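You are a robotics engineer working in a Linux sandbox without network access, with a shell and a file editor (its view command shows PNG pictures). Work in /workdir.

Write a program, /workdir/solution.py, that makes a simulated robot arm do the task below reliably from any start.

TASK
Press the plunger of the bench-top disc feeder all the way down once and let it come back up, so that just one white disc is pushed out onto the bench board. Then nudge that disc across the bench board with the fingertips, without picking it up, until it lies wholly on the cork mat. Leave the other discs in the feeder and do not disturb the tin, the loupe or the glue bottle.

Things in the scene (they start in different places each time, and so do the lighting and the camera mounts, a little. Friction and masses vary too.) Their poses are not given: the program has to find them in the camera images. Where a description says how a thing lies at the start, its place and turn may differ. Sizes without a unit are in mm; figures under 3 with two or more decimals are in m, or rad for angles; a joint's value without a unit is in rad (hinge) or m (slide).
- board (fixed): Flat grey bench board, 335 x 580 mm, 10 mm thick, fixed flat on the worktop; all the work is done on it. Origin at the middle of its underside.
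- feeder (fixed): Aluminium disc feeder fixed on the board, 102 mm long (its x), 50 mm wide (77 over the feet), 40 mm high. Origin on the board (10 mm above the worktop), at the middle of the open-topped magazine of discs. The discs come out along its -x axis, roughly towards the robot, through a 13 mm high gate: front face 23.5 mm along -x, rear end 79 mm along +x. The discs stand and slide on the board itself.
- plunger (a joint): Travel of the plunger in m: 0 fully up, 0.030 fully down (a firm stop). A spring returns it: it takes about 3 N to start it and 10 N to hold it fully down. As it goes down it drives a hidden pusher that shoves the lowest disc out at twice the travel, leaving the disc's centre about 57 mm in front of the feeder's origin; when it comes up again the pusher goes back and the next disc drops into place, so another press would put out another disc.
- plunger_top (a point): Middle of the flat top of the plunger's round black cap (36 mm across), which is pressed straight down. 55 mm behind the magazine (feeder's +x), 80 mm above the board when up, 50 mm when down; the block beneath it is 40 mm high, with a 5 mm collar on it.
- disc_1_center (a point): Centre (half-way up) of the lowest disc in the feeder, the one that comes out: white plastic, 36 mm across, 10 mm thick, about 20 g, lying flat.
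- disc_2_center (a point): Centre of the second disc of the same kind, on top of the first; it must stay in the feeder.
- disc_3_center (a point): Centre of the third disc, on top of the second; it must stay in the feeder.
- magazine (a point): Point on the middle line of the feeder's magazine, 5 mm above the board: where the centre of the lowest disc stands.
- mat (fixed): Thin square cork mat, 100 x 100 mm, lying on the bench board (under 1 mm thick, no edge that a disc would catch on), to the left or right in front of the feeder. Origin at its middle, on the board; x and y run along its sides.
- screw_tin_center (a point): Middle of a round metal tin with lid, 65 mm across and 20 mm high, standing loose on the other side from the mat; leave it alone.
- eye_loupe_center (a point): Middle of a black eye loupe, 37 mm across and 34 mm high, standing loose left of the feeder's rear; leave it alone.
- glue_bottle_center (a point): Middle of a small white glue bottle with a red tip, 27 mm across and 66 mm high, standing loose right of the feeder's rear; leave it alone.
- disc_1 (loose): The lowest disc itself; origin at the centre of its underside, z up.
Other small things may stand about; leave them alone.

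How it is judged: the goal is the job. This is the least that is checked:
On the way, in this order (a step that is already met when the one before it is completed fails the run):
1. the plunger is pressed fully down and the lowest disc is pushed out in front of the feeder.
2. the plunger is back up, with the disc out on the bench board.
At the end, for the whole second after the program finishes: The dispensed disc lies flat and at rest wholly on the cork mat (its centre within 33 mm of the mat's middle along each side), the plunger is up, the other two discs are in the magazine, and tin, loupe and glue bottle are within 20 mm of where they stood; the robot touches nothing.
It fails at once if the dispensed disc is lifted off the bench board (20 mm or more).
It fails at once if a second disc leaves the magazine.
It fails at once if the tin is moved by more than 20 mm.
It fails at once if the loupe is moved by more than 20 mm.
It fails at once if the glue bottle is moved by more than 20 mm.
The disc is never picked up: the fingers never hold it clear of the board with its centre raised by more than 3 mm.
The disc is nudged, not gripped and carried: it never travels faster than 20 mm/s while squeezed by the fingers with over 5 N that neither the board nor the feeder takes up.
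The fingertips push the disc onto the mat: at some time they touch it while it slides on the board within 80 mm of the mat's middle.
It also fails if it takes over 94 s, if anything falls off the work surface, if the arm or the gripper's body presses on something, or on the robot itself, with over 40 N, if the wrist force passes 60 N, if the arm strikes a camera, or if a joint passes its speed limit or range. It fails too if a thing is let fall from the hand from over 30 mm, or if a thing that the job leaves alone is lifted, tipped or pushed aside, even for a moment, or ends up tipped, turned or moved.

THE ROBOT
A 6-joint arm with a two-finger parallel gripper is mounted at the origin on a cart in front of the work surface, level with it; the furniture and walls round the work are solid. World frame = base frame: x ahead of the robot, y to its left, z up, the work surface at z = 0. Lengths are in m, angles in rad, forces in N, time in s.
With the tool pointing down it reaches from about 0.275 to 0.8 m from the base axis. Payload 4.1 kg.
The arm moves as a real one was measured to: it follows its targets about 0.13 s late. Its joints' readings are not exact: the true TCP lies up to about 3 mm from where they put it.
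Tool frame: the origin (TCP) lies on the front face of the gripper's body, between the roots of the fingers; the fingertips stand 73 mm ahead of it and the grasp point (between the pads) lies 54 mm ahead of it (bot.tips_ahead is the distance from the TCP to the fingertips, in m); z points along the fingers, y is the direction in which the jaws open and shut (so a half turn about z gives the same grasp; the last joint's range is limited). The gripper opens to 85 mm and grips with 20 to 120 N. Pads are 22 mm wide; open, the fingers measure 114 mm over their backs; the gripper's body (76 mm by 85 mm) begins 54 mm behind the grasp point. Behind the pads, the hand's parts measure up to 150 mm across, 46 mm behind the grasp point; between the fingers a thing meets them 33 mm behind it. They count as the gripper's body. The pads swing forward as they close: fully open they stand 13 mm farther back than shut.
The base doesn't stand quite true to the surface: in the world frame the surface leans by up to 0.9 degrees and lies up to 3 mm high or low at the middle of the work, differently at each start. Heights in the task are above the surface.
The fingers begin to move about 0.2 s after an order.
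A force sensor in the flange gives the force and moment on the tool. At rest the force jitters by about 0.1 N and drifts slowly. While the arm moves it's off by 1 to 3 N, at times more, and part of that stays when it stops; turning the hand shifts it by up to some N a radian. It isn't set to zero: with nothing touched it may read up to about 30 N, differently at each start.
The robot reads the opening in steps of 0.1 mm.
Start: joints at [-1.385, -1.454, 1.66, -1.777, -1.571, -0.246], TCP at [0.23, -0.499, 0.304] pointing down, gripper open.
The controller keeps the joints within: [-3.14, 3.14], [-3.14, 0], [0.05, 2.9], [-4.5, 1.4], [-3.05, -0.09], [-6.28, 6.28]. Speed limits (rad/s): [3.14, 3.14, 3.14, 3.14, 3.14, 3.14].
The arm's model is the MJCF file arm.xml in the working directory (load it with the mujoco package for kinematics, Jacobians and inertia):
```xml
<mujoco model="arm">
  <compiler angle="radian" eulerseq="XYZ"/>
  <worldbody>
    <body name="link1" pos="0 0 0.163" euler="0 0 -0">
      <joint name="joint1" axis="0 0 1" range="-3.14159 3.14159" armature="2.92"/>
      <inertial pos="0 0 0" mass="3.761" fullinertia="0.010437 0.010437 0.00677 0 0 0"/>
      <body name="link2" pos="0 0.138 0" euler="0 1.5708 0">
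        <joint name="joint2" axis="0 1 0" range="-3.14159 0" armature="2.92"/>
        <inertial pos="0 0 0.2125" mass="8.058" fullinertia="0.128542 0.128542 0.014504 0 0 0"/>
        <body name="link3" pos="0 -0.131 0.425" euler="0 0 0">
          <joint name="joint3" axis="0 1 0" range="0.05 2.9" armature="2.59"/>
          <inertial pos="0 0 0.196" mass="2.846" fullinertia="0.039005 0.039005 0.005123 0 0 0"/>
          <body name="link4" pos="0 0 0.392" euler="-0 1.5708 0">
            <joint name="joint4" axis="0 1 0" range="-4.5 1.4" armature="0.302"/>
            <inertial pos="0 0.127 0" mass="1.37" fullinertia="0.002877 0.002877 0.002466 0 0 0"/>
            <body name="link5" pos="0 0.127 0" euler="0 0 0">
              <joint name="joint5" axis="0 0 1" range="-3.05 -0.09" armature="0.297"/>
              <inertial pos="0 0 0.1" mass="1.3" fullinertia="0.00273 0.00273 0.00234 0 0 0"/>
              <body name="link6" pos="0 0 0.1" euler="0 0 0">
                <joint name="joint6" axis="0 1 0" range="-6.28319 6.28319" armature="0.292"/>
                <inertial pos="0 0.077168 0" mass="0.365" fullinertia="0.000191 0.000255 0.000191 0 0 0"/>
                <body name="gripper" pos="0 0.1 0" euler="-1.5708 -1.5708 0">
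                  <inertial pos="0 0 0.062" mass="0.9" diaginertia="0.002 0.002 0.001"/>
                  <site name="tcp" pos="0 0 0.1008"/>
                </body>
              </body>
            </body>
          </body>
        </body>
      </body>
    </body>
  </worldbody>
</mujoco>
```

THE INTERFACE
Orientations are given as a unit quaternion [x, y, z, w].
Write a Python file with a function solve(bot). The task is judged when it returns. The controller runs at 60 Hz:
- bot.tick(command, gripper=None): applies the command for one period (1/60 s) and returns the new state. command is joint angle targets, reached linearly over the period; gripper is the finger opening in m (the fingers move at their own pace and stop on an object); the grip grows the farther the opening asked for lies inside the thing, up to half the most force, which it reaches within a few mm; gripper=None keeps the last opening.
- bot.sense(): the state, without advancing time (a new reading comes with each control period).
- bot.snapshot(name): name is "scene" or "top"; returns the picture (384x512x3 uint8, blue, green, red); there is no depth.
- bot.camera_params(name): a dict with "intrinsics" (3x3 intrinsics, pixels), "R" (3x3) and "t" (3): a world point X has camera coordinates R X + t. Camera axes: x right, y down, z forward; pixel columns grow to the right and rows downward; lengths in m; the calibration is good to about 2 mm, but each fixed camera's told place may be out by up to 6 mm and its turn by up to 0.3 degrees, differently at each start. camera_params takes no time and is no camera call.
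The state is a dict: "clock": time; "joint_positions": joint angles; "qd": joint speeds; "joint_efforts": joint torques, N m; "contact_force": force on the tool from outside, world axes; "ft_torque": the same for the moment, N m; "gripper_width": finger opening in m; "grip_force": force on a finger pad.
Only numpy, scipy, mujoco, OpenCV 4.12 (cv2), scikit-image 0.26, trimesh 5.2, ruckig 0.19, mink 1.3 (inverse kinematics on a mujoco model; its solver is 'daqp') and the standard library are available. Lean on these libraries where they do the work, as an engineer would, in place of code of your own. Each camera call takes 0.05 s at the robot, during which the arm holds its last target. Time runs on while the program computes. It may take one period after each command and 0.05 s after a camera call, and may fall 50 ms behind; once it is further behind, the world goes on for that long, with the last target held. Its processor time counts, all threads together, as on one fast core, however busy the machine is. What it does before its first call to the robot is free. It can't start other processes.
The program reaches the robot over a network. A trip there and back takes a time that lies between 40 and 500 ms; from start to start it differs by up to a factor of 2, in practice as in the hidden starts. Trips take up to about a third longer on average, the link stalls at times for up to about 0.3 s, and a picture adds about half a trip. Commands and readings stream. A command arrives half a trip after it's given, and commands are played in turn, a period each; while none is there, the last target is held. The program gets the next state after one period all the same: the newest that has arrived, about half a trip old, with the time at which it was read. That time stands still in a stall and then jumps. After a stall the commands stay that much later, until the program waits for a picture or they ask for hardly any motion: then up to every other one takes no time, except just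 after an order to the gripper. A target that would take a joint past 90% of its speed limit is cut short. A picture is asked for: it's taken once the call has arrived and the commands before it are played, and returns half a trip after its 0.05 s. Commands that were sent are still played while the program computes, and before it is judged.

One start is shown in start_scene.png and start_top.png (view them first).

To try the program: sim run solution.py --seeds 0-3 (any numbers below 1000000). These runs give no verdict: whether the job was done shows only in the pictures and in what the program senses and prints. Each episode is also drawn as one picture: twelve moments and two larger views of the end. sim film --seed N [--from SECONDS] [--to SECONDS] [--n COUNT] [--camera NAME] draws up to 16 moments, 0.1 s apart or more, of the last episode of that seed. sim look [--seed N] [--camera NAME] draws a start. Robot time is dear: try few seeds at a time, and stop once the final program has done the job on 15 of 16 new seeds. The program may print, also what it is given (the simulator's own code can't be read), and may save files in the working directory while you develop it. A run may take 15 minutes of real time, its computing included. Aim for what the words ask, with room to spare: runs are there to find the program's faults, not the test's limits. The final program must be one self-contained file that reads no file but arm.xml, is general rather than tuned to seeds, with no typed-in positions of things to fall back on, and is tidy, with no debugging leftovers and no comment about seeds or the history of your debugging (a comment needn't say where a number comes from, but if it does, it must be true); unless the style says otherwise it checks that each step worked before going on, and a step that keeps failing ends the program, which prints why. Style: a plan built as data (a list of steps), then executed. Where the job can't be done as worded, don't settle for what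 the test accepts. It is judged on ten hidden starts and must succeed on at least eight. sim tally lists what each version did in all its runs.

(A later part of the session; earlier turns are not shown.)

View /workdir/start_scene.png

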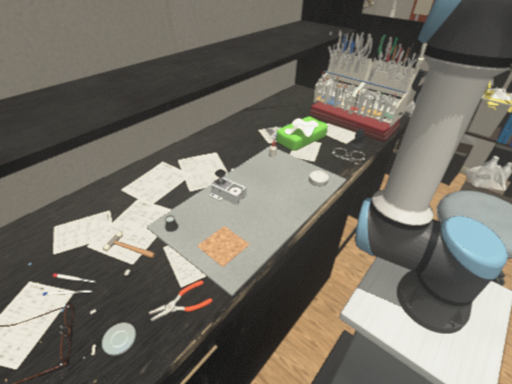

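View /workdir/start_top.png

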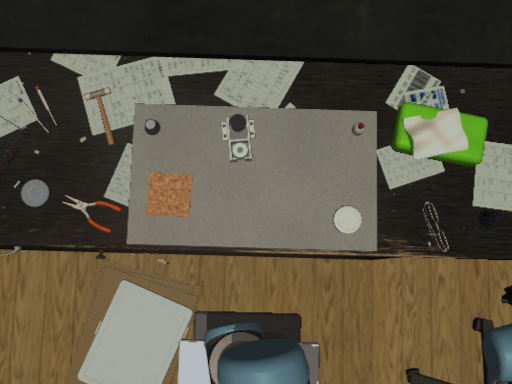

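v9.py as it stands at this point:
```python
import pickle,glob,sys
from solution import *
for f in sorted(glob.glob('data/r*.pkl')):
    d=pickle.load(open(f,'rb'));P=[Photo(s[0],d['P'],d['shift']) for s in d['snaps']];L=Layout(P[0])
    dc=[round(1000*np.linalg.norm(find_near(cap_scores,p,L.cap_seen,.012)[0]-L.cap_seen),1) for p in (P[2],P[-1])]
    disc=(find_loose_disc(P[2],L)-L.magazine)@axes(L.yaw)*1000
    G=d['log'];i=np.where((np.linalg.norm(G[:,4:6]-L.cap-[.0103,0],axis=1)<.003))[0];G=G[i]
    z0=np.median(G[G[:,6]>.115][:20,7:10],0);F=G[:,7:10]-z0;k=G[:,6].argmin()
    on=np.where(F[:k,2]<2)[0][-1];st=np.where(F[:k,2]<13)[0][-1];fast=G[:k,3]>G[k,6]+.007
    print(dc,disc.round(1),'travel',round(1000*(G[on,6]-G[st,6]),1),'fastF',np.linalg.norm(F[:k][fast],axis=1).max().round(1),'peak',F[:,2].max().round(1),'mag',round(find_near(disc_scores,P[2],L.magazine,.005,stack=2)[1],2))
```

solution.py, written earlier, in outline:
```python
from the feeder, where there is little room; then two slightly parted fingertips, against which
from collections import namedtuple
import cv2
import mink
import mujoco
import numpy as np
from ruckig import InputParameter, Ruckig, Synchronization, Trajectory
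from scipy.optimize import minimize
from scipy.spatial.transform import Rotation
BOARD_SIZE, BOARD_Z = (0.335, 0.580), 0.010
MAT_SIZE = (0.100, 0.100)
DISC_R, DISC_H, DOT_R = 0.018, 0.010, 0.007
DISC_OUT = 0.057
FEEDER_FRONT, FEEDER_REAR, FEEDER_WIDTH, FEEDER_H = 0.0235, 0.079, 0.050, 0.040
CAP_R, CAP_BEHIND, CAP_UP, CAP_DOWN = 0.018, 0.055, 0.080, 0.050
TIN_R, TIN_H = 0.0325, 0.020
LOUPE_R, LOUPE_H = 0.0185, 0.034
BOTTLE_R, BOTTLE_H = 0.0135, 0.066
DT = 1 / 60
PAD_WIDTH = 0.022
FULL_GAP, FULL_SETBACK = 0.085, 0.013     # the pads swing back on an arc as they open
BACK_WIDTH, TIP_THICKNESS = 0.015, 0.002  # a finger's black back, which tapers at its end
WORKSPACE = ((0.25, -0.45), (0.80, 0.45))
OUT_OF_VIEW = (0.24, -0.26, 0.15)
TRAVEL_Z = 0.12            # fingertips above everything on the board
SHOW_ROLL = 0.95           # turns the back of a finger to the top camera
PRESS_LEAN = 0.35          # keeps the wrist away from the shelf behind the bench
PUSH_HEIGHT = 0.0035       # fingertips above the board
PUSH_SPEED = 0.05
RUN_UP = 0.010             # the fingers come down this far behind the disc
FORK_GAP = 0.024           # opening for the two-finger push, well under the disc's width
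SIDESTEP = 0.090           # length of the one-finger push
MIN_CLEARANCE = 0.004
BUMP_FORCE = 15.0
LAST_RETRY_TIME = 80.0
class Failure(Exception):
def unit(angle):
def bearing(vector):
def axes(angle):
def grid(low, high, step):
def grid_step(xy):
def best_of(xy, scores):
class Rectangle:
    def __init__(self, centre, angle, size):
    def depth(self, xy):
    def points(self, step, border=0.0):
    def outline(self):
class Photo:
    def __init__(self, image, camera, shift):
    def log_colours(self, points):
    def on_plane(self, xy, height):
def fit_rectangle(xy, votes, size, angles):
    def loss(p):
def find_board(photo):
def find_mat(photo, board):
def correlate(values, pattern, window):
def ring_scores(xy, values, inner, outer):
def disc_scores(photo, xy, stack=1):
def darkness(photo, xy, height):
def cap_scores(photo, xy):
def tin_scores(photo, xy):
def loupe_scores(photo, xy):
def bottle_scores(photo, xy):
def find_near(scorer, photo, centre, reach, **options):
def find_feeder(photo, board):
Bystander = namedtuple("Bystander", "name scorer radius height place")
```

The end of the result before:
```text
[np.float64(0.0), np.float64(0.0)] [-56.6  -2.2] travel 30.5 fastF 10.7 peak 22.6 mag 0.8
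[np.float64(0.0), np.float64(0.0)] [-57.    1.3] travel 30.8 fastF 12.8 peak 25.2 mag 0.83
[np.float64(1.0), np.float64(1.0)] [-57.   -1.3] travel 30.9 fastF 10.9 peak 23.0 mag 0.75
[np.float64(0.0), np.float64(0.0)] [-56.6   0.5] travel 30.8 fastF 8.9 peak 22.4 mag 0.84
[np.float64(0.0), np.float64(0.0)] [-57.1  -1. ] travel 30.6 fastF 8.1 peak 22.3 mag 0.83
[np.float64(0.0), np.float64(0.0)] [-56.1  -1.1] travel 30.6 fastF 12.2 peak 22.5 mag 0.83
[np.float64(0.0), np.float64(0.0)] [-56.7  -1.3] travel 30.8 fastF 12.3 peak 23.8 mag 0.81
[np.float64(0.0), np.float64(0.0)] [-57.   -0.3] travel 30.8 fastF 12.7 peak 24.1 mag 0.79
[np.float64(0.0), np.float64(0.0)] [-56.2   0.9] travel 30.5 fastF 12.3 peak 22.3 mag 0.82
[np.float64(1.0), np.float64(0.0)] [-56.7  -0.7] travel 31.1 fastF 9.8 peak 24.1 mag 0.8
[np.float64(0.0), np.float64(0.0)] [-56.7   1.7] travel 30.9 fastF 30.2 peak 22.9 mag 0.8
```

```bash
cd /workdir; cat >> v9.py <<'E'
n=np.linalg.norm(F,axis=1);j=np.where(fast&(n[:k]>14))[0];print(np.c_[G[j,0],G[j,3]*1000,G[j,6]*1000,n[j]].round(2), 'lowest command at',G[G[:,3].argmin(),0])
E
python v9.py | tail -n +12; sim run solution.py --seeds 100-107
```

```text
[[30.72 65.44 57.99 29.78]
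 [30.74 65.94 57.99 30.13]
 [30.76 66.44 57.99 29.72]
 [30.78 66.94 58.   30.2 ]] lowest command at 30.0417
seed 100: ran (53.37 s, 0.07 s of it while the program computed)
  peaks (forces smoothed over 0.04 s; joint_speed as a share of its limit): {'wrist_N': 29.55, 'joint_speed': 0.47}
  printed:
    the plunger met its stop 47 mm above the board
    the disc lies on the mat with 30 mm to spare
    done
seed 101: ran (56.7 s, 0.05 s of it while the program computed)
  peaks (forces smoothed over 0.04 s; joint_speed as a share of its limit): {'wrist_N': 21.72, 'joint_speed': 0.35}
  printed:
    the plunger met its stop 49 mm above the board
    the disc lies on the mat with 9 mm to spare
    done
seed 102: ran (52.97 s, 0.2 s of it while the program computed)
  peaks (forces smoothed over 0.04 s; joint_speed as a share of its limit): {'wrist_N': 27.89, 'joint_speed': 0.42}
  printed:
    the plunger met its stop 48 mm above the board
    the disc lies on the mat with 31 mm to spare
    done
seed 103: ran (75.84 s, 0.08 s of it while the program computed)
  peaks (forces smoothed over 0.04 s; joint_speed as a share of its limit): {'wrist_N': 30.98, 'joint_speed': 0.47}
  printed:
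    the plunger met its stop 49 mm above the board
    nudge the disc onto the mat: the disc lies 4 mm from its place on the mat
    nudge the disc onto the mat: the disc lies 4 mm from its place on the mat
    nudge the disc onto the mat: the disc lies 4 mm from its place on the mat
    the disc lies on the mat with 3 mm to spare
    done
seed 104: ran (49.46 s, 0.17 s of it while the program computed)
  peaks (forces smoothed over 0.04 s; joint_speed as a share of its limit): {'wrist_N': 32.83, 'joint_speed': 0.6}
  printed:
    the plunger met its stop 48 mm above the board
    the disc lies on the mat with 32 mm to spare
    done
seed 105: ran (47.85 s, 0.18 s of it while the program computed)
  peaks (forces smoothed over 0.04 s; joint_speed as a share of its limit): {'wrist_N': 32.7, 'joint_speed': 0.63}
  printed:
    the plunger met its stop 47 mm above the board
    the disc lies on the mat with 29 mm to spare
    done
seed 106: ran (49.48 s, 0.16 s of it while the program computed)
  peaks (forces smoothed over 0.04 s; joint_speed as a share of its limit): {'wrist_N': 28.19, 'joint_speed': 0.76}
  printed:
    the plunger met its stop 49 mm above the board
    the disc lies on the mat with 26 mm to spare
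    done
seed 107: ran (49.1 s, 0.16 s of it while the program computed)
  peaks (forces smoothed over 0.04 s; joint_speed as a share of its limit): {'wrist_N': 30.99, 'joint_speed': 0.35}
  printed:
    the plunger met its stop 48 mm above the board
    the disc lies on the mat with 31 mm to spare
    done
seed 100 drawn, picture: /workdir/pics/film_30_100.png
seed 101 drawn, picture: /workdir/pics/film_30_101.png
seed 102 drawn, picture: /workdir/pics/film_30_102.png
seed 103 drawn, picture: /workdir/pics/film_30_103.png
seed 104 drawn, picture: /workdir/pics/film_30_104.png
seed 105 drawn, picture: /workdir/pics/film_30_105.png
seed 106 drawn, picture: /workdir/pics/film_30_106.png
seed 107 drawn, picture: /workdir/pics/film_30_107.png
8 run
```

View /workdir/pics/film_30_103.png

View /workdir/pics/film_30_101.png

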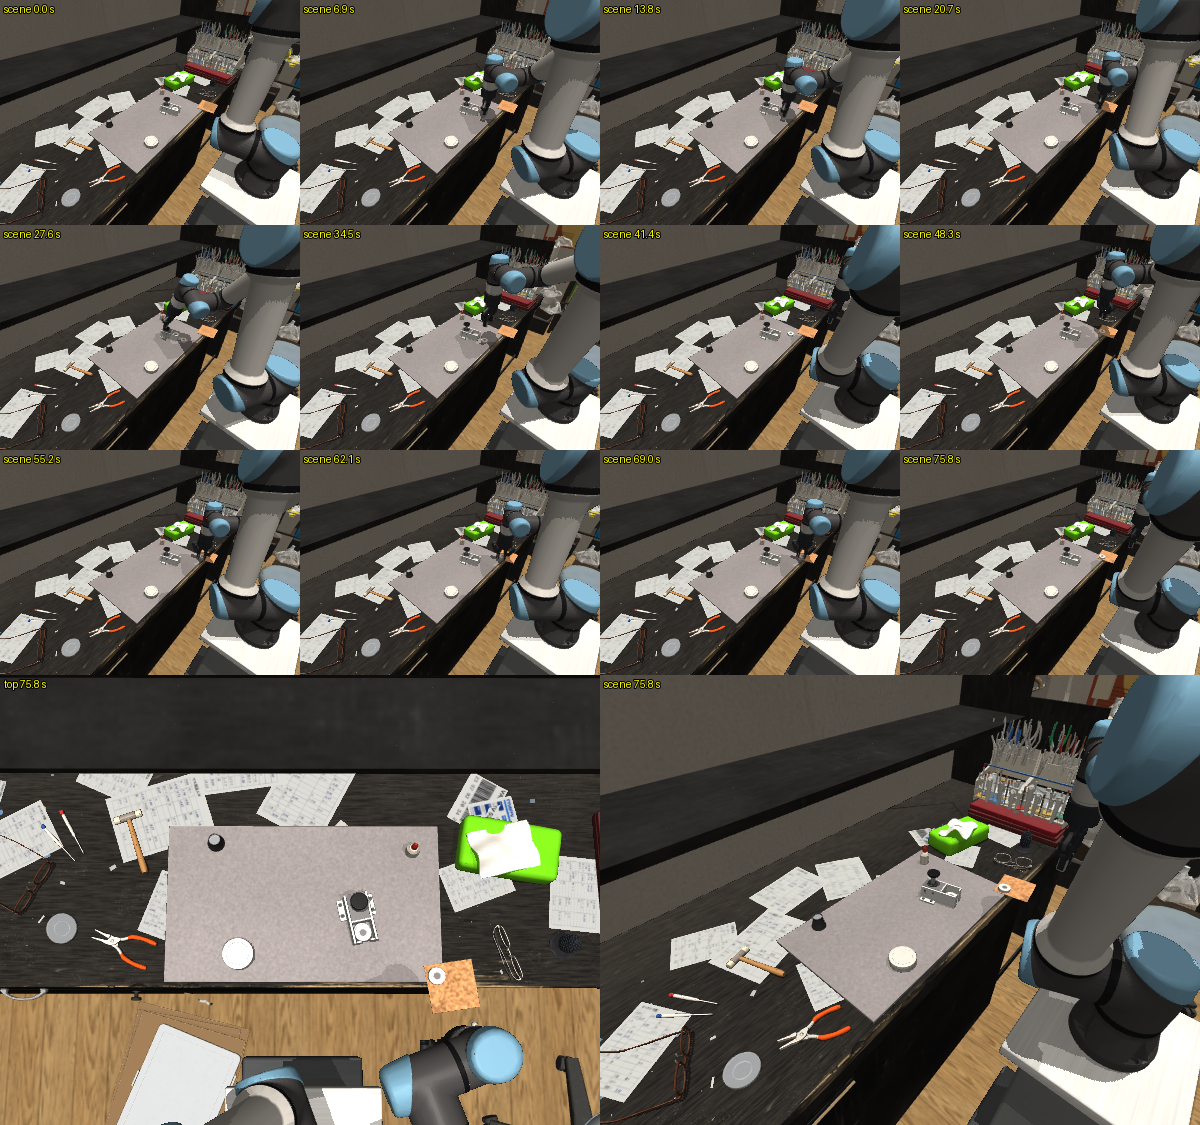

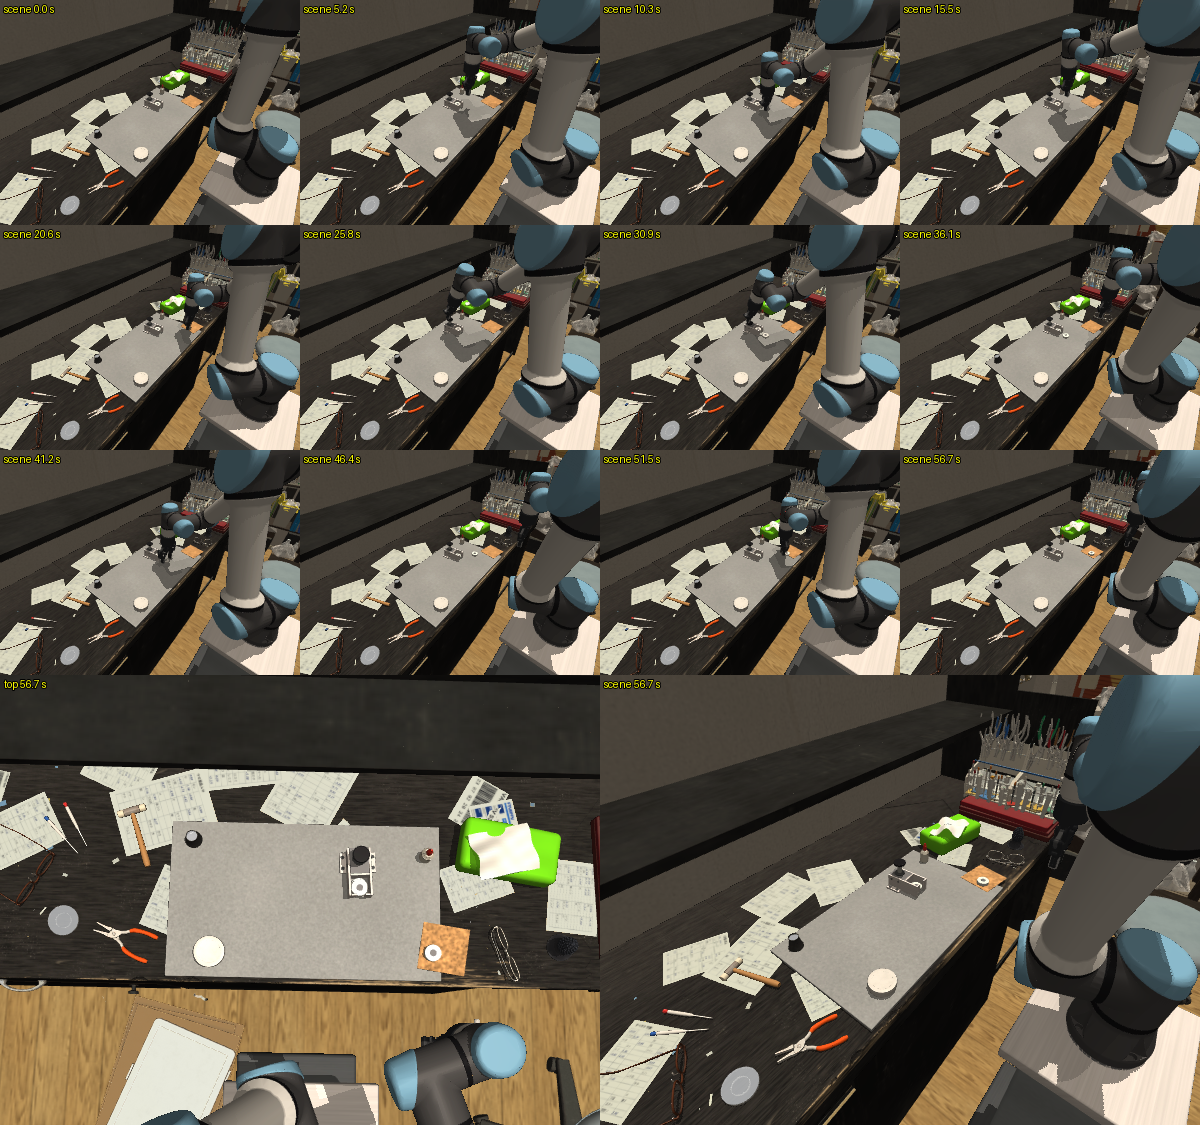

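```bash
cd /workdir; cat > grab1.py <<'E'
import pickle,time
def solve(bot):
    t=time.time_ns();print('ID',t)
    pickle.dump(dict(top=[bot.snapshot('top')],top_p=bot.camera_params('top')),open('data/h%d.pkl'%t,'wb'))
E
sim run grab1.py --seeds 200-239 > grab.log
cat solution.py > probe.py; cat >> probe.py <<'E'
def solve(bot):
    j=Job(bot);j.survey();j.align_camera();L=j.layout;a=j.arm
    p=L.mat.centre+[0,-.025];print('depth on board',L.board.depth(p))
    a.travel(p,0);a.move_to_height(.015,speed=.2);z=a.settle(0)
    print(a.creep_down(-.009,z,5,.0008));a.rise()
E
sim run probe.py --seeds 101
cat > v10.py <<'E'
import pickle,re
from solution import *
o=[]
for seed,t in re.findall(r'seed (\d+): ran.*?ID (\d+)',open('grab.log').read(),re.S):
    d=pickle.load(open(f'data/h{t}.pkl','rb'));ph=Photo(d['top'][0],d['top_p'],np.zeros(2))
    im=(np.exp(ph.on_plane(grid([.29,-.39],[.71,.39],.002),0))-5).clip(0,255).astype('uint8')[::-1,::-1].copy()
    px=lambda P:np.c_[(.39-P[:,1])/.002,(.71-P[:,0])/.002].round().astype(np.int32)
    try:
        L=Layout(ph)
        j=Job.__new__(Job);j.layout=L;p=j.sidestep(L.outlet);p2=Push(p.goal,L.goal,True)
        e=[]
        for k in(0,1):
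            for sg in(1,-1):
                n=axes(L.board.angle)[:,k]*sg;tt=axes(L.board.angle)[:,1-k];s=np.arange(-.01,.01,.00025)
                P=L.board.centre+n*(L.board.size[k]/2+s[None,:,None])+tt*np.linspace(-.45,.45,80)[:,None,None]*L.board.size[1-k]
                g=np.exp(ph.on_plane(P,0)).mean(-1);g=g[g[:,-1]<.5*g[:,0]].mean(0);e.append(round(1000*s[np.argmax(g<(g[:8].mean()+g[60:68].mean())/2)],1))
        print(seed,L.magazine.round(3),round(np.degrees(L.yaw)),'matdepth %.0f room %.0f'%(1000*L.board.depth(L.mat.centre),1000*L.goal_room),len(L.bystanders),'%.3f %s'%L.nearest_obstacle(p),'%.3f %s'%L.nearest_obstacle(p2),'side depth %.3f'%L.board.depth(p.goal),np.array(e))
        cv2.polylines(im,[px(L.mat.outline())],True,(0,255,0));cv2.polylines(im,[px(np.array([L.outlet,p.goal,L.goal]))],False,(255,0,0))
        for b in L.bystanders:cv2.circle(im,px(b.place[None])[0].tolist(),int(b.radius/.002)+3,(0,0,255))
    except Failure as f: print(seed,f)
    cv2.putText(im,seed,(5,20),0,.6,(0,255,255),2);o.append(im)
cv2.imwrite('a.png',np.vstack([np.hstack(o[i:i+5]) for i in range(0,40,5)]))
E
python v10.py
```

View /workdir/a.png

```text
seed 101: ran (21.59 s, 0.12 s of it while the program computed)
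  peaks (forces smoothed over 0.04 s; joint_speed as a share of its limit): {'wrist_N': 19.74, 'joint_speed': 0.28}
  printed:
    depth on board -0.032331395003329044
    -0.002529868718571013
seed 101 drawn, picture: /workdir/pics/film_71_101.png
1 run
200 [ 0.539 -0.038] -10 matdepth 53 room 32 3 0.010 feeder 0.017 feeder side depth 0.123 [1.3 0.3 0.3 0.8]
201 [0.539 0.033] 3 matdepth 32 room 30 3 0.010 feeder 0.021 feeder side depth 0.097 [-2.   1.3 -4.5  1.8]
202 [0.594 0.013] 7 matdepth 110 room 32 3 0.010 feeder 0.021 feeder side depth 0.165 [-1.   0.8  0.3  0.3]
203 [0.493 0.05 ] -10 matdepth 8 room 18 3 0.010 feeder 0.020 feeder side depth 0.074 [-2.5  2.3 -0.2  1. ]
204 [0.583 0.051] -10 matdepth 101 room 31 3 0.010 feeder 0.007 feeder side depth 0.157 [-0.5  0.   0.3 -0.7]
205 [ 0.601 -0.131] -9 matdepth 111 room 32 3 0.010 feeder 0.021 feeder side depth 0.153 [ 0.8  0.5 -0.7  0.8]
206 [0.509 0.032] -5 matdepth 33 room 30 3 0.010 feeder 0.021 feeder side depth 0.084 [-1.5  0.3 -2.2 -0.5]
207 [ 0.582 -0.045] 5 matdepth 106 room 32 3 0.010 feeder 0.018 feeder side depth 0.143 [0.  0.5 0.3 1.5]
208 [0.502 0.08 ] 0 matdepth 21 room 24 3 0.010 feeder 0.020 feeder side depth 0.067 [-0.5 -1.2 -1.2  0.3]
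209 [0.513 0.053] -18 matdepth 40 room 32 3 0.012 tin 0.010 feeder side depth 0.070 [-1.5  0.  -0.5 -0.2]
210 [0.603 0.085] 4 matdepth 138 room 32 3 0.010 feeder 0.020 feeder side depth 0.159 [ 0. -1. -1.  0.]
211 [0.525 0.015] 5 matdepth 42 room 32 3 0.013 feeder 0.015 feeder side depth 0.092 [-1.5 -0.5 -1.5 -0.7]
212 [ 0.51  -0.006] 12 matdepth 32 room 30 3 0.017 feeder 0.013 feeder side depth 0.069 [ 0.3  1.3 -0.2  0.8]
213 [0.598 0.108] -4 matdepth 31 room 29 3 0.010 feeder 0.017 feeder side depth 0.096 [ 0.3  1.   1.  -0.5]
214 [ 0.531 -0.114] 17 matdepth 17 room 22 3 0.010 feeder 0.009 feeder side depth 0.090 [-0.2  1.3 -2.   2.5]
215 [ 0.494 -0.126] 16 matdepth -2 room 13 3 0.011 feeder 0.005 feeder side depth 0.082 [-1.  -1.2 -0.5 -0.7]
216 [ 0.58  -0.009] 5 matdepth 44 room 32 3 0.010 feeder 0.021 feeder side depth 0.153 [0.  0.  0.5 1. ]
217 [0.606 0.04 ] 7 matdepth 83 room 32 3 0.010 feeder 0.021 feeder side depth 0.156 [-0.2 -1.  -0.5 -0.7]
218 [0.533 0.005] 5 matdepth 31 room 29 3 0.010 feeder 0.020 feeder side depth 0.091 [-1.   1.5  0.5  1. ]
219 [ 0.598 -0.071] 18 matdepth 110 room 32 3 0.015 feeder 0.014 feeder side depth 0.153 [-2.7  0.  -2.5 -1. ]
220 [ 0.583 -0.032] 15 matdepth 104 room 32 3 0.016 feeder 0.013 feeder side depth 0.140 [-1.  -0.2 -1.5 -1. ]
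221 [0.544 0.076] 5 matdepth 88 room 32 3 0.010 feeder 0.014 feeder side depth 0.122 [-0.7 -0.5  0.  -0.7]
222 [0.564 0.071] 13 matdepth 69 room 32 3 0.015 feeder 0.014 feeder side depth 0.123 [-1. -1. -2.  0.]
223 [0.472 0.063] -7 matdepth -7 room 12 3 0.010 feeder 0.020 feeder side depth 0.046 [ 0.5  0.  -0.2  0.3]
224 [ 0.586 -0.068] -13 matdepth 121 room 32 3 0.010 feeder 0.021 feeder side depth 0.158 [-2.  -0.5 -3.2  0.3]
225 [0.555 0.054] -11 matdepth 19 room 24 3 0.010 feeder 0.021 feeder side depth 0.138 [-0.7 -1.5 -0.2 -1. ]
226 [0.602 0.055] 13 matdepth 101 room 32 3 0.010 feeder 0.018 feeder side depth 0.153 [-0.7 -0.2  1.  -0.5]
227 [0.513 0.036] -5 matdepth 43 room 32 3 0.010 feeder 0.021 feeder side depth 0.093 [-0.7  1.  -0.2  0. ]
228 [ 0.544 -0.127] -6 matdepth 71 room 32 3 0.002 tin 0.021 feeder side depth 0.118 [ 0.   1.5 -0.2  1.8]
229 the cork mat is not to be seen
230 [0.583 0.121] 19 matdepth 129 room 32 3 0.010 feeder 0.021 feeder side depth 0.157 [-0.7  1.  -2.2  0.8]
231 [0.51  0.053] -2 matdepth 36 room 31 3 0.011 feeder 0.017 feeder side depth 0.064 [ 0.5 -0.2  0.   0.8]
232 [0.545 0.066] -8 matdepth 38 room 31 3 0.010 feeder 0.021 feeder side depth 0.126 [-0.7 -0.7  0.3 -1.2]
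233 [ 0.576 -0.012] -2 matdepth 46 room 32 3 0.012 feeder 0.016 feeder side depth 0.143 [-1.5  1.3 -1.7  0.3]
234 the board is not to be seen
235 [ 0.502 -0.126] -14 matdepth 6 room 18 3 0.014 feeder 0.015 feeder side depth 0.049 [0.  1.8 0.  3. ]
236 [ 0.517 -0.015] 9 matdepth 24 room 26 3 0.010 feeder 0.017 feeder side depth 0.092 [-1.5  1.  -1.7  0.3]
237 [ 0.569 -0.06 ] 11 matdepth 72 room 32 3 0.010 feeder 0.012 feeder side depth 0.138 [-1.2 -0.5 -1.2  0.3]
238 [ 0.519 -0.03 ] 3 matdepth 59 room 31 3 0.010 feeder 0.020 feeder side depth 0.090 [-1.2 -0.2  0.5 -1. ]
239 [ 0.502 -0.052] -1 matdepth 57 room 32 3 0.013 feeder 0.016 feeder side depth 0.070 [0.3 1.  0.5 0.8]
```

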